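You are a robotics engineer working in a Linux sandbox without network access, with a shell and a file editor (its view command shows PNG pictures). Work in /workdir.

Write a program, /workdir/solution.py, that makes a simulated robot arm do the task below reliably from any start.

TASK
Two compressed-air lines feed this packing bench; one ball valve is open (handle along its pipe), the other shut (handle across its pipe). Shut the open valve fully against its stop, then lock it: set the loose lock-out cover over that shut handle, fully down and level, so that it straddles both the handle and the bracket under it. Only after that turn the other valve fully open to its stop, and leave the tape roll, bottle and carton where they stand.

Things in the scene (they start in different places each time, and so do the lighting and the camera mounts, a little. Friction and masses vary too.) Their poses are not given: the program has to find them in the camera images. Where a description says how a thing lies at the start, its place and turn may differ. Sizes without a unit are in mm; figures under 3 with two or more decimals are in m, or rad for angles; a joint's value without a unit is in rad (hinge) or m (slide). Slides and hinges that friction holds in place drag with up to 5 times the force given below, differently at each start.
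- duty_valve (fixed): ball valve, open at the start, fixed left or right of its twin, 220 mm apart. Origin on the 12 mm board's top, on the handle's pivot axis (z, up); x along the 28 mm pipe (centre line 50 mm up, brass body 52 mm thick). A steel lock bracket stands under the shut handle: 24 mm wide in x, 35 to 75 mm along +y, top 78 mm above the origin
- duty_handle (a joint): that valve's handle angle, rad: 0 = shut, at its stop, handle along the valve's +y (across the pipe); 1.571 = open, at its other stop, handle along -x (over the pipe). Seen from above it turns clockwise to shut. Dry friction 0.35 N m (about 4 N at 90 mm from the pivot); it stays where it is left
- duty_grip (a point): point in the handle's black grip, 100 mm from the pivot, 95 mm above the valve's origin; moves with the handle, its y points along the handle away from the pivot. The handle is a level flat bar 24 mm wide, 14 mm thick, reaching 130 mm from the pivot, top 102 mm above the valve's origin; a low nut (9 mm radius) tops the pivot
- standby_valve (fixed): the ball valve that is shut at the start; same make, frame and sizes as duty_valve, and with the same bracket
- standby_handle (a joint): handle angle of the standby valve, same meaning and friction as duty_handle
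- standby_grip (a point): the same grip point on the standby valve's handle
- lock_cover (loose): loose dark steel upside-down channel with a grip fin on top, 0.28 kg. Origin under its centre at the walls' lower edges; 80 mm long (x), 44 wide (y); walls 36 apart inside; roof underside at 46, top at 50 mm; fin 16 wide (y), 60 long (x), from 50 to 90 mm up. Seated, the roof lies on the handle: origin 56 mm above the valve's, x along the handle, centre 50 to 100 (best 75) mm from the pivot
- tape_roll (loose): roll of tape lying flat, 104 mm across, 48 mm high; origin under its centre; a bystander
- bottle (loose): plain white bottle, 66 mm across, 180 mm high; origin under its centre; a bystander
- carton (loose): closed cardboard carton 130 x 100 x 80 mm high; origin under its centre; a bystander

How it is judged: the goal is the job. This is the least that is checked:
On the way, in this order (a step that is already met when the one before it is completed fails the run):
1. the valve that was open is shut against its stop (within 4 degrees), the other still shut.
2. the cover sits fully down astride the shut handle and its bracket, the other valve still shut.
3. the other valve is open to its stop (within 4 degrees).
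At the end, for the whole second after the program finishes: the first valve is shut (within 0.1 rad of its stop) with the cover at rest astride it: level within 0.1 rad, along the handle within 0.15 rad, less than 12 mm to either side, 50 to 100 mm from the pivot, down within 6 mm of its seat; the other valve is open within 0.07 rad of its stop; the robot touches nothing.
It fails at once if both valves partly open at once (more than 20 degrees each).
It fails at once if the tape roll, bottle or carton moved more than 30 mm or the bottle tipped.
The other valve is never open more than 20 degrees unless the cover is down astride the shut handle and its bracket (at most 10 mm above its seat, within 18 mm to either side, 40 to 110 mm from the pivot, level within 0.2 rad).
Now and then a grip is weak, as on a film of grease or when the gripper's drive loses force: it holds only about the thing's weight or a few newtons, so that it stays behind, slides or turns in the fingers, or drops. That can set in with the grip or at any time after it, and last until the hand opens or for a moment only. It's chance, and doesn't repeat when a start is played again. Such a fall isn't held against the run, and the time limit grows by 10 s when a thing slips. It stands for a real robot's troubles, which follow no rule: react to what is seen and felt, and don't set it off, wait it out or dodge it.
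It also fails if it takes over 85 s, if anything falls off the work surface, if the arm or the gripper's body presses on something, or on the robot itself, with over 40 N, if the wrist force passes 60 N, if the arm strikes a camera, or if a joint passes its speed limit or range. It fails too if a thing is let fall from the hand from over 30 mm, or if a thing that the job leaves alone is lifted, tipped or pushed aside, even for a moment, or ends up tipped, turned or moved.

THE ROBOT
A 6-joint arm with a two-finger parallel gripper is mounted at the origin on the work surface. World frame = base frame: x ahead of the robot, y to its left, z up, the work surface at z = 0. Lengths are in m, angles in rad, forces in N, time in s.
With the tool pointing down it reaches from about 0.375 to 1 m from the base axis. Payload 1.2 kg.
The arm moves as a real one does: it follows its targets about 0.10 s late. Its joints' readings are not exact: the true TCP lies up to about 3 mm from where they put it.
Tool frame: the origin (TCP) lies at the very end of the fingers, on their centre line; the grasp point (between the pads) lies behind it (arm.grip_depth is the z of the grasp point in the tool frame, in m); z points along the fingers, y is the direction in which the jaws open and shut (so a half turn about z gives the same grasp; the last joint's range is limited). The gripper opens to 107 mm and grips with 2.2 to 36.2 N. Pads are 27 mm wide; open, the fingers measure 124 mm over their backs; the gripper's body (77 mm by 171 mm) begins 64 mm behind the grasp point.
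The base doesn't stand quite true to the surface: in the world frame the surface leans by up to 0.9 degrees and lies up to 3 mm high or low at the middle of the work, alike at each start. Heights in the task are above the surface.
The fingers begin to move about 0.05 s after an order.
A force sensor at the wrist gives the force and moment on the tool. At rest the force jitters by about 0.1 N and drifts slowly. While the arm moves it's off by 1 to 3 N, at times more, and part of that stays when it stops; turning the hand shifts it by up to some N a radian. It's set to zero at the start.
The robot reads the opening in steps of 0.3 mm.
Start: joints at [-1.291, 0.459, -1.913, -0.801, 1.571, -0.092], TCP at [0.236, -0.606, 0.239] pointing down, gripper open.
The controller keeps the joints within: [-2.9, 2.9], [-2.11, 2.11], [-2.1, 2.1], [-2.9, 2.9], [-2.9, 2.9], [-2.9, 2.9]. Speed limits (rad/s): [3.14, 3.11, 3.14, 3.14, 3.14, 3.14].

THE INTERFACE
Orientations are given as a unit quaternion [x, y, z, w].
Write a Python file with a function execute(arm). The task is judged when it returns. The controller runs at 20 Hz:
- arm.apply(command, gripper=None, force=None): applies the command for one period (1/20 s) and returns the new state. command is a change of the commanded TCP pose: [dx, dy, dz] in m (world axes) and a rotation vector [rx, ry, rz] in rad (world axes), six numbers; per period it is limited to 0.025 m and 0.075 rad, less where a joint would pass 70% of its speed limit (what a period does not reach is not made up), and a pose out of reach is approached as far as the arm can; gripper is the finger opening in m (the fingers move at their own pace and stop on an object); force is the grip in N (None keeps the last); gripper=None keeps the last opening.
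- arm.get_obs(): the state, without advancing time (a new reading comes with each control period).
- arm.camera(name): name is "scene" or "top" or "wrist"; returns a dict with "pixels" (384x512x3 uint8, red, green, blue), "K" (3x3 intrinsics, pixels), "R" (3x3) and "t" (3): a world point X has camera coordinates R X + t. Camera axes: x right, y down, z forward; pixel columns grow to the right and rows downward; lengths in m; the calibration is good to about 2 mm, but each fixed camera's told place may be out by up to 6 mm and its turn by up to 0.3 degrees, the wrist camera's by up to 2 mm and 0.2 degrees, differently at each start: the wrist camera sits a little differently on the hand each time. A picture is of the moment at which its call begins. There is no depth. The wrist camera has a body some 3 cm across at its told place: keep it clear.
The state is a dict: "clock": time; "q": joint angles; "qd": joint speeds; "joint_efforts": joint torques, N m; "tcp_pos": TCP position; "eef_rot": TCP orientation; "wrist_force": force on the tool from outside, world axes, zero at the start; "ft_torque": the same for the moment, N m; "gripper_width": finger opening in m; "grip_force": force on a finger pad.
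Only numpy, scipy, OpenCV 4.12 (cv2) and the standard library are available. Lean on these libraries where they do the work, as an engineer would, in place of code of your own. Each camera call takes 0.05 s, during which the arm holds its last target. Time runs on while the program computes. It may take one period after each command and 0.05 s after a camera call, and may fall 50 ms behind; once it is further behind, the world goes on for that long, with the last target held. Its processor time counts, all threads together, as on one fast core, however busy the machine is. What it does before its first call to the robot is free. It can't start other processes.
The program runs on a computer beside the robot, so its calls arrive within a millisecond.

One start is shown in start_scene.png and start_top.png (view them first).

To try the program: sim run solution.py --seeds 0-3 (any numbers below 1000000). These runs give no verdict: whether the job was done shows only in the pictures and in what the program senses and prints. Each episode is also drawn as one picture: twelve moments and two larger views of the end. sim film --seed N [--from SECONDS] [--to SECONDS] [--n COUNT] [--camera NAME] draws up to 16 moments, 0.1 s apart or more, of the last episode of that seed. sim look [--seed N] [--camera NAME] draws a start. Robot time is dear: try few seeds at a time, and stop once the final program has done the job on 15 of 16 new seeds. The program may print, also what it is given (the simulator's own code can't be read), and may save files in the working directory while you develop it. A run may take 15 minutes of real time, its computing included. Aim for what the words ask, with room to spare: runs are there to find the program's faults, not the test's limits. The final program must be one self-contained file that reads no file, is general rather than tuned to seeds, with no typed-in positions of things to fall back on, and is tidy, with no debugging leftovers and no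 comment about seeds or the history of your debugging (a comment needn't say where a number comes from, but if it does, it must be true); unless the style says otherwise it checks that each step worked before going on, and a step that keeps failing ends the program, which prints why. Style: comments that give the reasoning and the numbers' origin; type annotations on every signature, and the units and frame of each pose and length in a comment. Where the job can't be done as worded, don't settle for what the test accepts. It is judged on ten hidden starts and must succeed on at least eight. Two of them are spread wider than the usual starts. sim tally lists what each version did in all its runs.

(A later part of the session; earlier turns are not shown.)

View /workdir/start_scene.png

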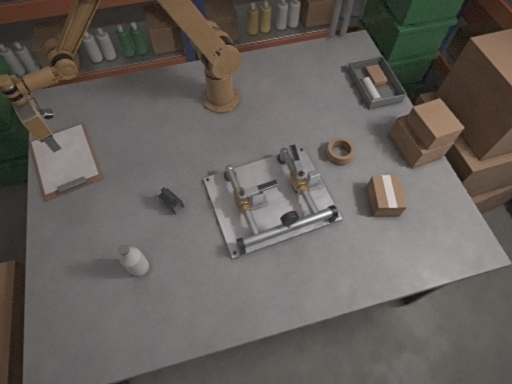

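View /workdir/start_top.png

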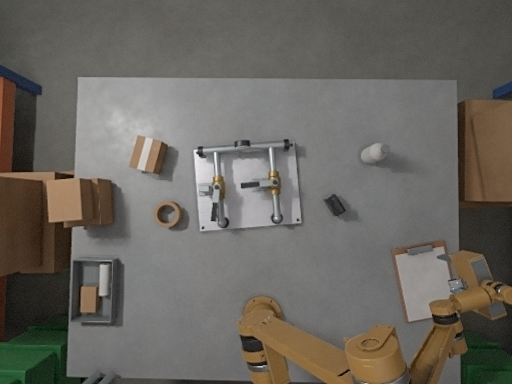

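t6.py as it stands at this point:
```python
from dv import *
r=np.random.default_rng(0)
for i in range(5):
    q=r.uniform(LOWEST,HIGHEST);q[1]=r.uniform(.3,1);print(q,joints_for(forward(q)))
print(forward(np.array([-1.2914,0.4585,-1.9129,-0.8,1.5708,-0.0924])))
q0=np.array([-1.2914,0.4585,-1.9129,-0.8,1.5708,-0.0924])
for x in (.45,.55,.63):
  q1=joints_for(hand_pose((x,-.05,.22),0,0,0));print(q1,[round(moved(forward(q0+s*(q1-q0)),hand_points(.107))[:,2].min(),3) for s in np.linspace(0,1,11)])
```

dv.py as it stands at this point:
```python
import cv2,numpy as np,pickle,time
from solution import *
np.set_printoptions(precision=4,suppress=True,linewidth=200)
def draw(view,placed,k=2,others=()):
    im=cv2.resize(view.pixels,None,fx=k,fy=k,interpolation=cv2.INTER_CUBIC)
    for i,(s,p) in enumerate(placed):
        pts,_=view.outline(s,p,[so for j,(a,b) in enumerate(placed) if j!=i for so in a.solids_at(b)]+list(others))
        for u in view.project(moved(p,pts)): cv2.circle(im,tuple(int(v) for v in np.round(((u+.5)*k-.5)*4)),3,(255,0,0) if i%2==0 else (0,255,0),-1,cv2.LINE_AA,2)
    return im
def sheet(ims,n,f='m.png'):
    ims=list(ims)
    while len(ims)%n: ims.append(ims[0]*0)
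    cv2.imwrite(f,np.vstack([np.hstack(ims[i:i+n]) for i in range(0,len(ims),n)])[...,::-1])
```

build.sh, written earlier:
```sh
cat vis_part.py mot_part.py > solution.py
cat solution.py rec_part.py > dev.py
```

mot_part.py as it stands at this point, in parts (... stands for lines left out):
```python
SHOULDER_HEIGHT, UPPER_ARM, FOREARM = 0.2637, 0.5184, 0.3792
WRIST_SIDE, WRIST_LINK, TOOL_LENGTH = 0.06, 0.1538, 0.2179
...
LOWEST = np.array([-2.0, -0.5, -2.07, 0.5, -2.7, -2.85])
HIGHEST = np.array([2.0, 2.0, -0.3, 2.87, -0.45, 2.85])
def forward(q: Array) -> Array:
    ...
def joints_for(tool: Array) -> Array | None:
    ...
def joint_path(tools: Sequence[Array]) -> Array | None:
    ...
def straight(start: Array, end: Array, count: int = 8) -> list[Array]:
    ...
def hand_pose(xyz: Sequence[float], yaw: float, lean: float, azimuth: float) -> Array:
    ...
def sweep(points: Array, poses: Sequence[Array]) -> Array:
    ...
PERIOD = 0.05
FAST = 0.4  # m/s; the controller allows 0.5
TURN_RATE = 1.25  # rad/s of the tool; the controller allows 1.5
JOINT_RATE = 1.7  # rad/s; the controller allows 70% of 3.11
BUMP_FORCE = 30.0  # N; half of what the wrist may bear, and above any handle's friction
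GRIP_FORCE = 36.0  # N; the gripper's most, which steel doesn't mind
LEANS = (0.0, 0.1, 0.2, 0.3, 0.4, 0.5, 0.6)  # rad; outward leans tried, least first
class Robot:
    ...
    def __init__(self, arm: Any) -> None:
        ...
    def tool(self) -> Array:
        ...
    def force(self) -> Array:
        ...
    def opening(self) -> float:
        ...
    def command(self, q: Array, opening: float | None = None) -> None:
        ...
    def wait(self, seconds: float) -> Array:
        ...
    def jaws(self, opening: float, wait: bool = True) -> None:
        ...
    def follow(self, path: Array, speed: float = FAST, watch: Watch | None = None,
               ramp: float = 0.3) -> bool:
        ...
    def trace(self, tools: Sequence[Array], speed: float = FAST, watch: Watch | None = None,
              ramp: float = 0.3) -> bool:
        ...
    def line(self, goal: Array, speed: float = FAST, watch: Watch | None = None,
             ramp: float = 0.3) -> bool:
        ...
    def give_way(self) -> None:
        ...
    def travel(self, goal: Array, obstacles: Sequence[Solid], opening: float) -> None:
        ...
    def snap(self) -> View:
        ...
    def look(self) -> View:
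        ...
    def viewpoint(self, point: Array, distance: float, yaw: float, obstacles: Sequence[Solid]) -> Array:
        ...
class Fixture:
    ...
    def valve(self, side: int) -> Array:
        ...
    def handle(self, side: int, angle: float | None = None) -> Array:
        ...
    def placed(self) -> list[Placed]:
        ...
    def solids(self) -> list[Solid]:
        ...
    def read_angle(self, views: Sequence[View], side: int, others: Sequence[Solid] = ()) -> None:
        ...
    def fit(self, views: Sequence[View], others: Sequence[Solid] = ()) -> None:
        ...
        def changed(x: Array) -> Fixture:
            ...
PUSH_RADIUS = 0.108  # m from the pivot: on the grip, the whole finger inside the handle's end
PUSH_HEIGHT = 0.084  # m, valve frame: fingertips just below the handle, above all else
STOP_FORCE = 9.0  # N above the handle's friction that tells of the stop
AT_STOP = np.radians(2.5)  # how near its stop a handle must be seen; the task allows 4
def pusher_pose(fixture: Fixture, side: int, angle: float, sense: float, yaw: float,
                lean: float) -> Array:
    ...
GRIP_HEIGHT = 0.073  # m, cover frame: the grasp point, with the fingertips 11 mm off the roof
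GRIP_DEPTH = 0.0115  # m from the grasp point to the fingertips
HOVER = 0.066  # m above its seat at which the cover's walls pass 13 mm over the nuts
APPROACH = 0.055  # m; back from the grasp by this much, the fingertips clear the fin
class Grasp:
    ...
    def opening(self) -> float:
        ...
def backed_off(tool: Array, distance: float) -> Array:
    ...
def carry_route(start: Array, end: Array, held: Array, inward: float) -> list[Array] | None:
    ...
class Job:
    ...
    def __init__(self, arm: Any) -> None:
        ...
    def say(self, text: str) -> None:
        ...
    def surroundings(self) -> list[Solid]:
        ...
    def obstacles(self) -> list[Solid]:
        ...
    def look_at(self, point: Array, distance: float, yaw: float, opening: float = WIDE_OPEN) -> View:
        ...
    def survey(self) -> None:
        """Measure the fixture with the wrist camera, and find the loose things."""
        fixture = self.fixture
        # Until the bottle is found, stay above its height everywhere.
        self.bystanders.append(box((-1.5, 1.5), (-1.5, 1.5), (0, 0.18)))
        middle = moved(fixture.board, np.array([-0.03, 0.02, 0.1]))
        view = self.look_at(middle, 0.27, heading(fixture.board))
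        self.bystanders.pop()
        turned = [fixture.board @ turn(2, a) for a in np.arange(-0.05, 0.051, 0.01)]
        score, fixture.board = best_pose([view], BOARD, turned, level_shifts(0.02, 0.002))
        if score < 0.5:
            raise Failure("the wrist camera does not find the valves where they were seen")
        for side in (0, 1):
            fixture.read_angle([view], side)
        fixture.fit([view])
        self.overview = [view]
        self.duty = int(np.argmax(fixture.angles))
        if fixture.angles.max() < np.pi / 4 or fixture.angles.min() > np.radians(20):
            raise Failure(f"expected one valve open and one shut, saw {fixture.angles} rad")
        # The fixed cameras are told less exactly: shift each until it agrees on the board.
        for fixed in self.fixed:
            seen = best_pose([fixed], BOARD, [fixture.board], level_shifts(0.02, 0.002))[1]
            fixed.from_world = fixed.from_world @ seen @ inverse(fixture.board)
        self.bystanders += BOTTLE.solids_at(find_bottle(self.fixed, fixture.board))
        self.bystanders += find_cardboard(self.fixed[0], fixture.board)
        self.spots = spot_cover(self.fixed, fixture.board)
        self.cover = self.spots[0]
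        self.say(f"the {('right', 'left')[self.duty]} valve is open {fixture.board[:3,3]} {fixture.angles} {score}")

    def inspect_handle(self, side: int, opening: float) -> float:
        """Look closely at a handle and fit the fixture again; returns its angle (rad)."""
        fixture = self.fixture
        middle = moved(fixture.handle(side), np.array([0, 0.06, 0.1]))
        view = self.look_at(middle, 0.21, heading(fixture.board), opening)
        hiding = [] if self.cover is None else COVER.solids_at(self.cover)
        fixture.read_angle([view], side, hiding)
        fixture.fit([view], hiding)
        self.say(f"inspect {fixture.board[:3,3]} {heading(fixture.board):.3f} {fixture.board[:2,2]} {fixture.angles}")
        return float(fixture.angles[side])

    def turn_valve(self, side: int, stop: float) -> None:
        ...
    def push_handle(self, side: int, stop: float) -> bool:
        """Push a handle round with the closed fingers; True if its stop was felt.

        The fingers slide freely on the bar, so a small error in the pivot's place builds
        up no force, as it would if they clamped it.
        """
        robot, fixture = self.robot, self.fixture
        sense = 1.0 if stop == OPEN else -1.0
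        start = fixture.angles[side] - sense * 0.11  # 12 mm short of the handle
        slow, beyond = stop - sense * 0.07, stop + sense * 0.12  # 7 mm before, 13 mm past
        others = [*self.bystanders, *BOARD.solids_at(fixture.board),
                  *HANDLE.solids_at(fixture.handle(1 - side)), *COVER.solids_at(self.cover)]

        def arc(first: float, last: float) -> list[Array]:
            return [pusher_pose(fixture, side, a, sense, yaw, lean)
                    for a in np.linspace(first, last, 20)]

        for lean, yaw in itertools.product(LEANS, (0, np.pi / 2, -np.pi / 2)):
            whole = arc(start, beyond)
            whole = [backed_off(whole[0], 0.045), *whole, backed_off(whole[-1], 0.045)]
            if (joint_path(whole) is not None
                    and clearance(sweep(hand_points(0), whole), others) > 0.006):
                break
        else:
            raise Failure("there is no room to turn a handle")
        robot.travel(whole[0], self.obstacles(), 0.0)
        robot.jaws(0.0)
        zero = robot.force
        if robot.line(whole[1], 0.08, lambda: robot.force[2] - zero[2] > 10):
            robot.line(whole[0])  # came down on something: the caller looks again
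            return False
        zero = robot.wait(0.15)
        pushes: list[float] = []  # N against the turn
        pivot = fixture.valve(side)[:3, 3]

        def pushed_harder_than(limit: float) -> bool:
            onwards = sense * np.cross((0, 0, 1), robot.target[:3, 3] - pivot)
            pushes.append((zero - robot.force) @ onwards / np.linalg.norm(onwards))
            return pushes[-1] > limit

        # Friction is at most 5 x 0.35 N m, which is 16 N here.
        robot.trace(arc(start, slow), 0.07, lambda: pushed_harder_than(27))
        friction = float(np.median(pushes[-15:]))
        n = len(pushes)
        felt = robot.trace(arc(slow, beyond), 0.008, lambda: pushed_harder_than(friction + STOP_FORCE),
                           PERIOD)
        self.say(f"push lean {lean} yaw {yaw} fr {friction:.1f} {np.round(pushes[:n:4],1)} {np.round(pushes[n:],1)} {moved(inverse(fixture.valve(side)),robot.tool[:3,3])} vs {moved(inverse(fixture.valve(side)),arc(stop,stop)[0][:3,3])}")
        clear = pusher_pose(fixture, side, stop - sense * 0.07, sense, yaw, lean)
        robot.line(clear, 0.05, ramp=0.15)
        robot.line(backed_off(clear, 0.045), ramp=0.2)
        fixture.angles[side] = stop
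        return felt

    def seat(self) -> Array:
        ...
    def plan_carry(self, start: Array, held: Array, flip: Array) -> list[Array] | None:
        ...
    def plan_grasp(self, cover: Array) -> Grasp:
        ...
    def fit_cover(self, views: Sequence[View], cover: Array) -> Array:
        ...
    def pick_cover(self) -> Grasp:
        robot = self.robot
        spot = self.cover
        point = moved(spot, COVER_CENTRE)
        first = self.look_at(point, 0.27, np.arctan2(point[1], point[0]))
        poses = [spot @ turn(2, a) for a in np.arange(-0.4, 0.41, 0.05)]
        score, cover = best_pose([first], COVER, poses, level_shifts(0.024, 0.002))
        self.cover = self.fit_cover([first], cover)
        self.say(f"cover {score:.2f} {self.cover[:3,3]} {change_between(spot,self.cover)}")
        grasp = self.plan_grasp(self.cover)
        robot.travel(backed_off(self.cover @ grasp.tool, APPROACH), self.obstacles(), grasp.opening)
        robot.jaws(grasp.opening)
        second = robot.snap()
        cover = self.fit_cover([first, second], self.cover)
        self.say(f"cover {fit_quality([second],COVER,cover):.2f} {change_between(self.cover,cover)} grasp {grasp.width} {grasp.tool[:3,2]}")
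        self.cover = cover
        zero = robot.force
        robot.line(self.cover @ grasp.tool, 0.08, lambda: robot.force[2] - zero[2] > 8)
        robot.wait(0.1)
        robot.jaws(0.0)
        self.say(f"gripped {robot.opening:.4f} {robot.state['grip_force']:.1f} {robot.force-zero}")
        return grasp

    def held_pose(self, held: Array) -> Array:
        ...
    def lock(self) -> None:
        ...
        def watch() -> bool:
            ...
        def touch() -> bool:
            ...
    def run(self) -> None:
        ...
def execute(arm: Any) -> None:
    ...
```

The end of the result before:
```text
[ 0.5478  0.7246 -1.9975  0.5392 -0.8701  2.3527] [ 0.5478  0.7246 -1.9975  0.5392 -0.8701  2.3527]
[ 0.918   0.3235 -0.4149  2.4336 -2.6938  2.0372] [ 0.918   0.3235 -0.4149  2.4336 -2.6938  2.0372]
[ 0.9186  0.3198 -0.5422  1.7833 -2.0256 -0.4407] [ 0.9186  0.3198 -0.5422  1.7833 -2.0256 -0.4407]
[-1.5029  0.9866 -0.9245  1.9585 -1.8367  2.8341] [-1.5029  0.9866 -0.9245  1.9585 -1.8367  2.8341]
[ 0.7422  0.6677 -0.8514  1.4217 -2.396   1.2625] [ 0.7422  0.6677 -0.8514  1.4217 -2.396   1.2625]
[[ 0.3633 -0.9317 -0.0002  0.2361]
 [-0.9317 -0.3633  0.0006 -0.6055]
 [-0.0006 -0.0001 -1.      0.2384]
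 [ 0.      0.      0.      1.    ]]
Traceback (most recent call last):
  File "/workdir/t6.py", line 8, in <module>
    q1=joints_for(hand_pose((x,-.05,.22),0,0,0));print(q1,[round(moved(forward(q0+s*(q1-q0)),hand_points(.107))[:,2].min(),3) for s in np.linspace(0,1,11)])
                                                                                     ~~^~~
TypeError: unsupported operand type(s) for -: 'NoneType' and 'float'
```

```bash
cd /workdir; python3 - <<'E'
s=open('mot_part.py').read()
def rep(a,b):
    global s
    assert s.count(a)==1,(a,s.count(a))
    s=s.replace(a,b)
rep("self.look_at(middle, 0.27, heading(fixture.board))","self.look_at(middle, 0.27, heading(fixture.board) + np.pi)")
rep("0.21, heading(fixture.board), opening","0.21, heading(fixture.board) + np.pi, opening")
rep("(0, np.pi / 2, -np.pi / 2)","(np.pi, np.pi / 2, -np.pi / 2)")
rep("np.arctan2(point[1], point[0]))\n        poses","np.arctan2(point[1], point[0]) + np.pi)\n        poses")
open('mot_part.py','w').write(s)
E
sh build.sh; sed -i 's/.22),0,0,0/.22),np.pi,0,0/' t6.py; python3 t6.py | tail -3; sim run dev.py --seeds 0
```

```text
[-0.2436  0.6411 -1.6194  2.4519 -1.5708 -0.2436] [np.float64(0.238), np.float64(0.19), np.float64(0.187), np.float64(0.208), np.float64(0.194), np.float64(0.189), np.float64(0.189), np.float64(0.191), np.float64(0.167), np.float64(0.17), np.float64(0.22)]
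[-0.1995  0.8018 -1.2826  2.628  -1.5708 -0.1995] [np.float64(0.238), np.float64(0.191), np.float64(0.188), np.float64(0.21), np.float64(0.196), np.float64(0.191), np.float64(0.191), np.float64(0.194), np.float64(0.169), np.float64(0.172), np.float64(0.22)]
[-0.1743  0.9591 -0.9434  2.8099 -1.5708 -0.1743] [np.float64(0.238), np.float64(0.192), np.float64(0.19), np.float64(0.213), np.float64(0.199), np.float64(0.194), np.float64(0.193), np.float64(0.197), np.float64(0.171), np.float64(0.173), np.float64(0.22)]
seed 0: ran (36.66 s, 1.66 s of it while the program computed)
  peaks (forces smoothed over 0.04 s; joint_speed as a share of its limit): {'wrist_N': 20.21, 'joint_speed': 0.46}
  printed:
      5.4 s  the left valve is open [ 0.5783 -0.0209  0.0158] [0.0444 1.308 ] 1.0281306433852968
     12.2 s  push lean 0.0 yaw 3.141592653589793 fr 10.0 [ 0.3  0.3 11.4 11.9 10.7 11.2 11.  10.4  9.6  9.7 10.  10.1] [ 9.6  9.5  9.5  9.7  9.8  9.6  9.5  9.6  9.8  9.7  9.7  9.6  9.6  9.5  9.7  9.8 10.   9.6 10.  10.1  9.9  9.7  9.7  9.8  9.6  9.8  9.7  9.5  9.6  9.8 11.7 12.1 13.5 15.  16.3 17.6 19.1] [-0.027   0.1075  0.084 ] vs [-0.0257  0.108   0.084 ]
     13.8 s  inspect [ 0.5782 -0.0215  0.0165] -0.136 [-0.0158  0.0082] [ 0.0368 -0.005 ]
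     13.8 s  handle felt at its stop, and seen within 0.3 degrees
     15.5 s  cover 0.74 [ 0.4103  0.4527 -0.0008] [-0.0217  0.0137 -0.0008 -0.0021 -0.0003 -0.0379]
     17.3 s  cover 0.87 [ 0.0001 -0.0017  0.0034 -0.0011 -0.0037 -0.0087] grasp 0.016 [ 0. -0. -1.]
     18.7 s  gripped 0.0157 35.8 [-0.3856  0.1497  2.1078]
     19.0 s  held [ 0.0021 -0.0005 -0.0007 -0.0027  0.0011  0.0041] q 0.91 w 0.0157 35.8 [ 0.0002 -5.7694  2.0534]
     20.4 s  held [ 0.0002 -0.0002 -0.0004 -0.0018 -0.0011  0.0013] q 0.98 w 0.0157 35.8 [ 0.71   -6.2594 -2.6215]
     22.7 s  held [ 0.      0.0001 -0.0003 -0.0005  0.0002  0.0014] q 0.92 w 0.0157 35.8 [-2.8689 -5.7533 -2.7202]
     25.1 s  seated at [-0.0016 -0.0004  0.0015] max [1.0753 0.8212 6.04  ] [-0.0296 -0.0031  0.1126  0.0102  3.5154  6.04  ]
     26.3 s  seen [-0.0029 -0.0002 -0.0001  0.0107  0.0079 -0.0203] 0.85
     33.7 s  push lean 0.0 yaw 3.141592653589793 fr 8.7 [ 0.1  0.1 -0.5  9.5  9.7  9.4  9.8  8.9  9.2  9.1  9.4  8.5  8.5  9.1  8.7] [ 8.7  8.7  8.7  8.7  8.6  8.6  8.7  8.8  8.7  8.8  8.7  8.4  8.4  8.6  8.7  8.5  8.5  8.5  8.5  8.6  8.7  9.   9.   9.2  9.2  9.3  9.3 11.6 12.9 14.2 15.5 16.8 17.9] [-0.1076  0.0217  0.0844] vs [-0.108   0.0206  0.084 ]
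     35.3 s  inspect [ 0.5776 -0.0205  0.0164] -0.138 [-0.013   0.0026] [ 1.5737 -0.005 ]
     35.3 s  handle felt at its stop, and seen within 0.2 degrees
    done
    REC 88574
seed 0 drawn, picture: /workdir/pics/film_20_0.png
1 run
```

View /workdir/pics/film_20_0.png

```bash
cd /workdir; sim run dev.py --seeds 1-6 | grep -v "push lean" | cut -c1-200
```

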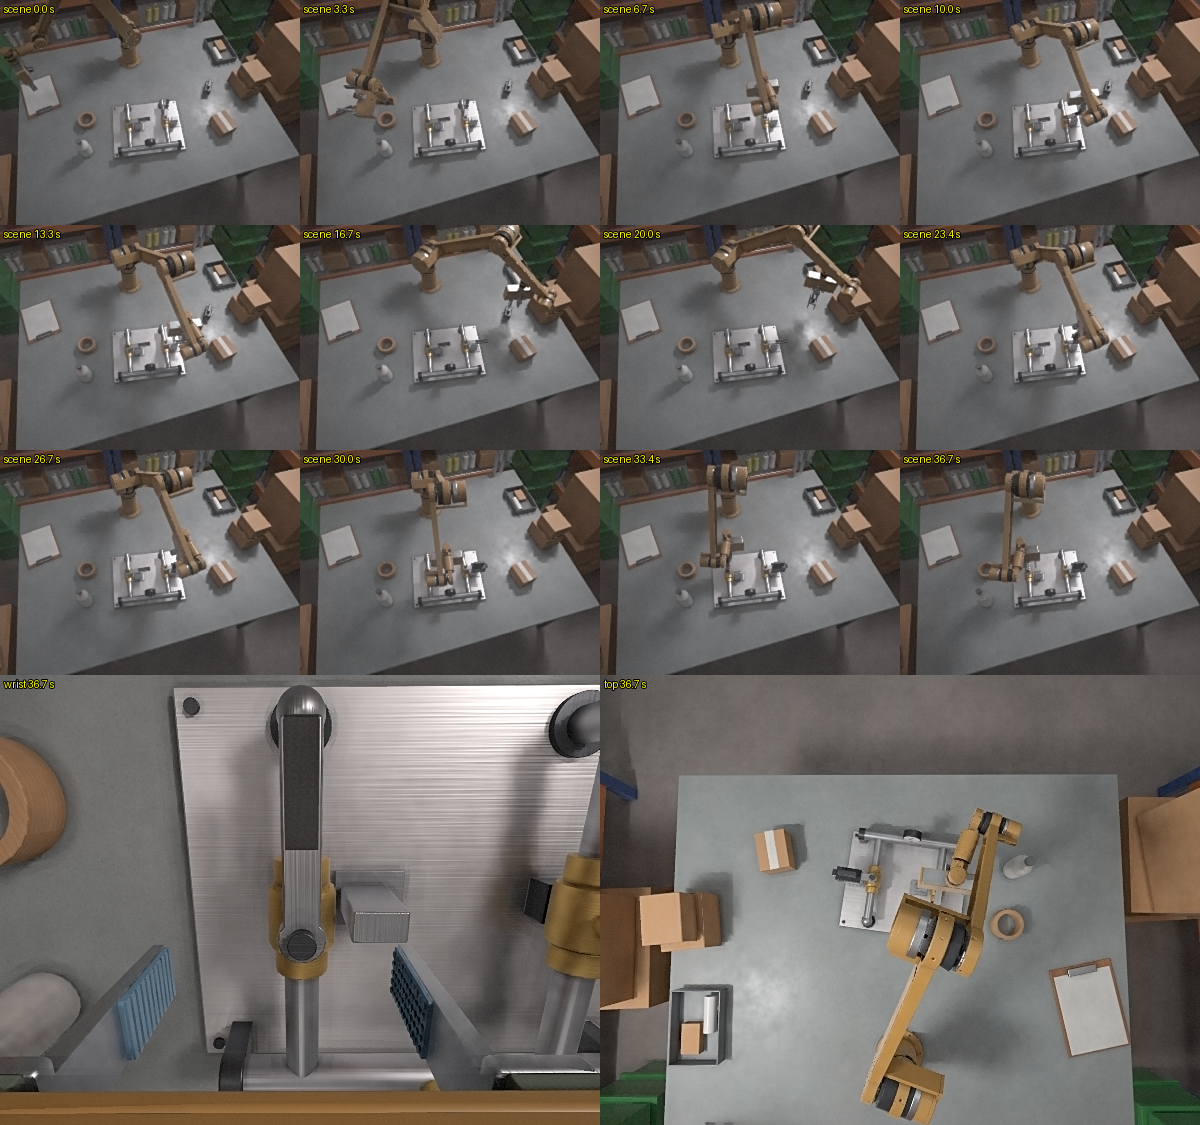

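```text
seed 1: ran (37.27 s, 1.32 s of it while the program computed)
  peaks (forces smoothed over 0.04 s; joint_speed as a share of its limit): {'wrist_N': 20.34, 'joint_speed': 0.42}
  printed:
      5.2 s  the left valve is open [ 0.5958 -0.0902  0.0158] [0.0318 1.498 ] 0.8097072371829301
     14.4 s  inspect [ 0.5961 -0.0902  0.0151] 0.144 [-0.0215  0.0036] [ 0.0209 -0.0086]
     14.4 s  handle felt at its stop, and seen within 0.5 degrees
     16.6 s  cover 0.66 [ 0.5197 -0.4515  0.002 ] [-0.0013 -0.0015  0.002  -0.0129  0.      0.0853]
     17.7 s  cover 0.86 [ 0.0006  0.0011  0.0039  0.0015 -0.0099 -0.0065] grasp 0.016 [-0.0998 -0.     -0.995 ]
     19.0 s  gripped 0.0161 35.6 [ 0.1166 -0.1415  1.2126]
     19.3 s  held [ 0.0051 -0.002  -0.0001  0.0033 -0.0077  0.0038] q 0.91 w 0.0161 35.6 [-3.3677  2.492   1.3519]
     20.7 s  held [ 0.0003 -0.0003  0.0003 -0.0034 -0.0035  0.0003] q 0.97 w 0.0161 35.6 [-3.4743  1.8074 -2.1476]
     24.0 s  held [-0.      0.0001 -0.0002 -0.0003  0.0013  0.0003] q 0.86 w 0.0161 35.6 [-0.2534 -0.3019 -2.3219]
     26.4 s  seated at [-0.0048 -0.0004  0.0022] max [0.6313 0.9085 6.7296] [-0.3076 -0.2235 -0.2912 -0.2211  3.882   6.7296]
     27.6 s  seen [-0.0029 -0.0003  0.0008 -0.0025  0.0012  0.0187] 0.73
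     35.9 s  inspect [ 0.5937 -0.0894  0.0167] 0.142 [-0.0145  0.0025] [ 1.5724 -0.0086]
     35.9 s  handle felt at its stop, and seen within 0.1 degrees
    done
    REC 44579
seed 2: ran (36.66 s, 1.61 s of it while the program computed)
  peaks (forces smoothed over 0.04 s; joint_speed as a share of its limit): {'wrist_N': 18.29, 'joint_speed': 0.53}
  printed:
      5.3 s  the left valve is open [ 0.6764 -0.05    0.0169] [0.0404 1.4783] 0.934320766972673
     14.2 s  inspect [ 0.6767 -0.0504  0.0165] -0.115 [-0.0141 -0.0008] [ 0.0458 -0.0006]
     14.2 s  handle felt at its stop, and seen within 0.0 degrees
     15.9 s  cover 0.77 [0.4236 0.3664 0.0013] [ 0.0006  0.0024  0.0013  0.0022 -0.0027 -0.0478]
     17.1 s  cover 0.95 [ 0.0005 -0.0002  0.0003 -0.0007 -0.008   0.0012] grasp 0.016 [ 0.4794  0.     -0.8776]
     18.5 s  gripped 0.0157 36.0 [-0.3542 -0.2365 -0.0027]
     18.8 s  held [ 0.0023  0.0017 -0.0006  0.0021 -0.0015  0.0029] q 0.87 w 0.0157 36.0 [-1.2234 -0.4503 -1.0726]
     20.2 s  held [ 0.0009  0.0007  0.0012 -0.0004  0.0066  0.0036] q 0.99 w 0.0157 36.0 [-1.2398 -0.5521 -4.1833]
     22.6 s  held [-0.0001  0.0001 -0.0006 -0.0026  0.0024  0.001 ] q 0.78 w 0.0157 36.0 [-0.2292 -0.9149 -4.1049]
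     25.1 s  seated at [-0.0039 -0.0004  0.0009] max [0.5741 0.7133 7.5105] [ 0.1242 -0.1461 -0.0856  4.8776  5.3883  7.5105]
     26.3 s  seen [-0.0042 -0.0013  0.0014 -0.0052  0.0164  0.019 ] 0.41
     35.3 s  inspect [ 0.6762 -0.0495  0.0178] -0.117 [-0.0122 -0.0026] [ 1.5905 -0.0006]
     35.3 s  handle felt at its stop, and seen within 1.1 degrees
    done
    REC 90625
seed 3: ran (50.41 s, 2.01 s of it while the program computed)
  peaks (forces smoothed over 0.04 s; joint_speed as a share of its limit): {'wrist_N': 20.36, 'joint_speed': 0.46}
  printed:
      5.5 s  the left valve is open [ 0.6257 -0.1074  0.0135] [0.0261 1.4342] 0.8849770179688625
     15.2 s  inspect [ 0.626  -0.1085  0.0121] 0.040 [0.0091 0.0005] [ 0.0247 -0.0476]
     21.3 s  inspect [ 0.6276 -0.1084  0.0112] 0.039 [0.0118 0.    ] [ 0.0402 -0.0452]
     27.2 s  inspect [ 0.6279 -0.1083  0.0111] 0.041 [0.0161 0.0003] [ 0.0384 -0.0373]
     27.2 s  handle felt at its stop, and seen within 2.1 degrees
     29.3 s  cover 0.91 [ 0.4534 -0.4091  0.0029] [ 0.0024  0.0009  0.0029  0.0011 -0.0086  0.0312]
     30.6 s  cover 0.88 [ 0.     -0.0002  0.0017 -0.0012 -0.0052 -0.0003] grasp 0.016 [ 0. -0. -1.]
     32.0 s  gripped 0.0157 35.9 [0.2789 0.225  2.0855]
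     32.3 s  held [ 0.0003 -0.0003  0.0003  0.0008  0.002   0.0007] q 0.88 w 0.0157 35.9 [-0.5829 -0.6923  1.6421]
     33.7 s  held [-0.0001 -0.0001 -0.0002 -0.001   0.0019 -0.0015] q 0.96 w 0.0157 35.9 [-1.0075 -1.0499 -2.6814]
     36.9 s  held [-0.     -0.0002  0.0003 -0.      0.0006 -0.0013] q 0.91 w 0.0157 35.9 [-1.0578 -1.0243 -2.2366]
     38.9 s  seated at [-0.0026 -0.0002  0.0068] max [0.8755 0.5825 6.4742] [0.3026 0.3175 0.2509 0.3095 1.6865 6.4742]
     40.1 s  seen [-0.0032 -0.0008  0.0034 -0.0009 -0.0003 -0.0241] 0.87
     49.0 s  inspect [ 0.6297 -0.1085  0.0151] 0.030 [0.0021 0.0031] [ 1.5694 -0.0373]
     49.0 s  handle felt at its stop, and seen within 0.1 degrees
    done
    REC 19050
seed 4: ran (35.38 s, 1.32 s of it while the program computed)
  peaks (forces smoothed over 0.04 s; joint_speed as a share of its limit): {'wrist_N': 20.94, 'joint_speed': 0.43}
  printed:
      5.1 s  the left valve is open [ 0.6233 -0.087   0.0139] [0.0814 1.5167] 0.9520649748473287
     13.9 s  inspect [ 0.6242 -0.0873  0.0141] -0.115 [-0.0168  0.0025] [ 0.0933 -0.0036]
     13.9 s  handle felt at its stop, and seen within 0.2 degrees
     15.4 s  cover 0.86 [ 0.5301  0.3589 -0.0001] [-0.0029  0.0009 -0.0001  0.0018 -0.0044  0.0361]
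     16.3 s  cover 0.87 [ 0.0001  0.0001  0.0006 -0.0014 -0.0037 -0.0046] grasp 0.016 [ 0.  0. -1.]
     17.7 s  gripped 0.0157 36.0 [0.7286 0.1574 0.6593]
     18.0 s  held [ 0.0017  0.0007  0.0005 -0.0031 -0.0002 -0.0027] q 0.84 w 0.0157 36.0 [0.7795 2.2761 0.4172]
     19.4 s  held [ 0.0002  0.0001 -0.0004 -0.0013 -0.0029  0.005 ] q 0.95 w 0.0157 36.0 [ 0.5885  2.2392 -3.2581]
     21.5 s  held [-0.0001 -0.0003  0.0005 -0.002  -0.0018  0.0012] q 0.90 w 0.0157 36.0 [-0.1944  1.1415 -3.0519]
     23.9 s  seated at [-0.0019 -0.0002  0.0014] max [1.238  0.8845 6.4345] [ 0.1806  0.2652 -0.1519  0.2539  1.5429  6.4345]
     25.1 s  seen [-0.0017 -0.0005  0.0009  0.0054 -0.0143 -0.0125] 0.95
     34.0 s  inspect [ 0.6233 -0.0862  0.0146] -0.117 [-0.0173 -0.003 ] [ 1.5694 -0.0036]
     34.0 s  handle felt at its stop, and seen within 0.1 degrees
    done
    REC 76007
seed 5: ran (38.14 s, 1.49 s of it while the program computed)
  peaks (forces smoothed over 0.04 s; joint_speed as a share of its limit): {'wrist_N': 20.64, 'joint_speed': 0.46}
  printed:
      5.3 s  the right valve is open [ 0.6673 -0.0061  0.0148] [1.5597 0.0797] 0.992180128338812
     14.6 s  inspect [ 0.6659 -0.0065  0.0159] -0.063 [-0.0073 -0.0017] [0.0038 0.0797]
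     14.6 s  handle felt at its stop, and seen within 0.2 degrees
     16.4 s  cover 0.90 [ 0.4788 -0.3868  0.0016] [ 0.0008  0.0002  0.0016 -0.0009 -0.0003 -0.007 ]
     17.4 s  cover 0.97 [ 0.0002 -0.0001  0.0009 -0.0004 -0.0056  0.0004] grasp 0.06 [ 0. -0. -1.]
     18.8 s  gripped 0.0600 35.9 [ 0.4647 -0.2858  1.1097]
     19.1 s  held [ 0.0049 -0.0002 -0.0006  0.0014 -0.0147  0.0011] q 0.98 w 0.0600 35.9 [ 2.2205 -1.5725  0.9684]
     20.5 s  held [-0.     -0.0001  0.0001 -0.0003 -0.0002  0.0017] q 1.01 w 0.0600 35.9 [ 1.706  -2.0079 -1.9184]
     23.0 s  held [ 0.0002  0.0003 -0.0001  0.0013  0.0004 -0.0019] q 0.89 w 0.0600 35.9 [ 1.9749 -1.4257 -2.0135]
     25.7 s  seated at [-0.005  -0.001  -0.0008] max [0.7807 0.8608 6.2036] [-0.0769  0.1309  0.1439  0.0449  5.9238  6.2036]
     26.9 s  seen [-0.0048 -0.0023  0.0003 -0.0019  0.0058  0.0004] 0.78
     36.8 s  inspect [ 0.668  -0.0063  0.0153] -0.055 [-0.0106  0.001 ] [0.0046 1.5674]
     36.8 s  handle felt at its stop, and seen within 0.2 degrees
    done
    REC 89666
seed 6: ran (24.66 s, 1.31 s of it while the program computed)
  peaks (forces smoothed over 0.04 s; joint_speed as a share of its limit): {'wrist_N': 16.48, 'joint_speed': 0.43}
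  printed:
      5.0 s  the right valve is open [ 0.5722 -0.0768  0.0165] [1.5647 0.0694] 1.02292267408272
     14.5 s  inspect [ 0.5722 -0.0769  0.0171] -0.029 [-0.017  -0.0008] [0.0094 0.0694]
     14.5 s  handle felt at its stop, and seen within 0.5 degrees
     16.3 s  cover 0.97 [0.5693 0.2803 0.0027] [-0.0007 -0.0007  0.0027  0.0036 -0.0127  0.0115]
     17.7 s  cover 0.90 [ 0.0003 -0.0003  0.0024 -0.0005 -0.0053  0.0015] grasp 0.016 [ 0. -0. -1.]
     19.1 s  gripped 0.0157 35.7 [ 0.2464 -0.0611  2.3859]
     19.4 s  held [ 0.005  -0.0012 -0.0001 -0.0074 -0.0052  0.0054] q 0.91 w 0.0161 14.0 [-0.2241 -3.6149  1.2214]
     20.8 s  held [ 0.0003  0.0012 -0.0004  0.0009 -0.0025 -0.0008] q 0.29 w 0.0003 0.0 [-0.0162 -3.6911  0.2107]
     23.4 s  held [-0.0003 -0.0002  0.0001  0.003  -0.001  -0.0049] q 0.19 w 0.0003 0.0 [-2.2557 -3.1922  0.1152]
    stopped: dropped
    REC 50694
seed 1 drawn, picture: /workdir/pics/film_26_1.png
seed 2 drawn, picture: /workdir/pics/film_26_2.png
seed 3 drawn, picture: /workdir/pics/film_26_3.png
seed 4 drawn, picture: /workdir/pics/film_26_4.png
seed 5 drawn, picture: /workdir/pics/film_26_5.png
seed 6 drawn, picture: /workdir/pics/film_26_6.png
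6 run
```

```bash
cd /workdir; cat >> dv.py <<'E'
def load(t): return pickle.load(open(f'data/r{t}.pkl','rb'))
def wv(o,c):
    T=forward(o['q']);return View(c,[s.at(T) for s in finger_solids(o['gripper_width'])])
E
cat > t7.py <<'E'
from dv import *
r=load(50694)
for o in r['obs']:
    if 18.6<o['clock']<20.6: print('%.2f'%o['clock'],o['tcp_pos'],'%.4f %.1f'%(o['gripper_width'],o['grip_force']),o['wrist_force'])
r=load(19050);W=[(o,c) for n,o,c in r['cam'] if n=='wrist']
ims=[]
for k,b,a in ((1,[ 0.6257,-0.1074,0.0135],[0.0261,1.4342]),(2,[0.626,-0.1085,0.0121],[0.0247,-0.0476])):
    f=Fixture(pose_of(b,(0,0,.04)),np.array(a));v=wv(*W[k]);f.fit([v]);print(f.angles);ims.append(draw(v,f.placed()))
r=load(90625);W=[(o,c) for n,o,c in r['cam'] if n=='wrist']
for k in(-3,-2): ims.append(draw(wv(*W[k]),[]))
sheet(ims,2)
E
python3 t7.py
```

View /workdir/m.png

```text
18.61 [0.5634 0.2792 0.0693] 0.0459 0.0 [ 0.2751 -3.2667 -0.1512]
18.66 [0.5634 0.2792 0.0675] 0.0459 0.0 [ 0.002  -3.5888 -0.0785]
18.71 [0.5634 0.2792 0.0664] 0.0459 0.0 [ 0.4089 -3.6755  0.16  ]
18.76 [0.5634 0.2792 0.066 ] 0.0459 0.0 [ 0.1162 -3.4806 -0.1424]
18.81 [0.5635 0.2793 0.066 ] 0.0459 0.0 [-0.0248 -3.6445  0.1133]
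18.86 [0.5635 0.2793 0.066 ] 0.0415 0.0 [-0.0326 -3.6716  0.1253]
18.91 [0.5635 0.2793 0.066 ] 0.0332 0.0 [-0.0186 -3.5693  0.0733]
18.96 [0.5635 0.2793 0.066 ] 0.0231 0.0 [-0.1614 -3.5493 -0.0985]
19.01 [0.5635 0.2793 0.0661] 0.0157 35.7 [ 0.067  -3.3595  1.4586]
19.06 [0.5635 0.2793 0.066 ] 0.0157 35.7 [ 0.0283 -3.6585  2.6726]
19.11 [0.5635 0.2793 0.066 ] 0.0157 35.7 [ 0.2144 -3.4293  2.1395]
19.16 [0.5635 0.2793 0.066 ] 0.0157 35.7 [ 0.0933 -3.4717  2.3581]
19.21 [0.5635 0.2793 0.066 ] 0.0161 19.3 [-0.5001 -3.7693  1.2531]
19.26 [0.5635 0.2793 0.066 ] 0.0161 14.5 [-0.2127 -3.6585  0.9814]
19.31 [0.5635 0.2793 0.066 ] 0.0161 14.0 [-0.2176 -3.6656  1.0306]
19.36 [0.5635 0.2793 0.066 ] 0.0161 14.0 [-0.1707 -3.6729  1.0796]
19.46 [0.5635 0.2793 0.066 ] 0.0161 14.0 [-0.1093 -3.658   0.7558]
19.51 [0.5636 0.2793 0.0662] 0.0161 14.0 [-0.1791 -3.4995 -1.69  ]
19.56 [0.5634 0.2793 0.0675] 0.0161 14.0 [ 0.5082 -3.4872 -1.517 ]
19.61 [0.563  0.2791 0.0706] 0.0161 14.0 [ 0.3084 -3.8517 -1.323 ]
19.66 [0.5628 0.2791 0.0757] 0.0161 14.0 [ 0.1901 -2.6236 -1.2732]
19.76 [0.5635 0.2793 0.0886] 0.0157 13.9 [ 0.1844 -4.3275 -1.0132]
19.81 [0.5636 0.2793 0.0945] 0.0084 0.0 [ 0.6144 -3.3267 -1.0891]
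19.86 [0.5634 0.2793 0.102 ] 0.0030 0.0 [ 0.8995 -3.3624 -1.3809]
19.91 [0.5634 0.2793 0.1111] 0.0010 0.0 [ 0.2535 -3.1033 -1.1527]
19.96 [0.5636 0.2793 0.1209] 0.0003 0.0 [ 0.3409 -3.0808  0.1014]
20.06 [0.5642 0.2796 0.1379] 0.0003 0.0 [ 0.2372 -2.3978  0.9383]
20.11 [0.564  0.2795 0.1434] 0.0003 0.0 [-0.1909 -3.5246 -0.4814]
20.16 [0.5636 0.2793 0.1503] 0.0003 0.0 [ 0.5312 -3.262   0.2815]
20.21 [0.5634 0.2793 0.1586] 0.0003 0.0 [-0.1442 -3.7033  0.5297]
20.26 [0.5635 0.2793 0.168 ] 0.0003 0.0 [-0.5387 -3.2635  0.013 ]
20.36 [0.564  0.2795 0.1834] 0.0003 0.0 [-0.4861 -3.4647  0.1005]
20.41 [0.5639 0.2795 0.1877] 0.0003 0.0 [ 0.1668 -3.2527  0.1182]
20.46 [0.5637 0.2794 0.1918] 0.0003 0.0 [ 0.3101 -2.9796  0.4296]
20.51 [0.5636 0.2793 0.1955] 0.0003 0.0 [-0.4426 -3.1918  0.581 ]
20.56 [0.5636 0.2793 0.1982] 0.0003 0.0 [ 0.0287 -3.8202  1.5852]
[0.0383 1.446 ]
[ 0.0195 -0.0484]
```

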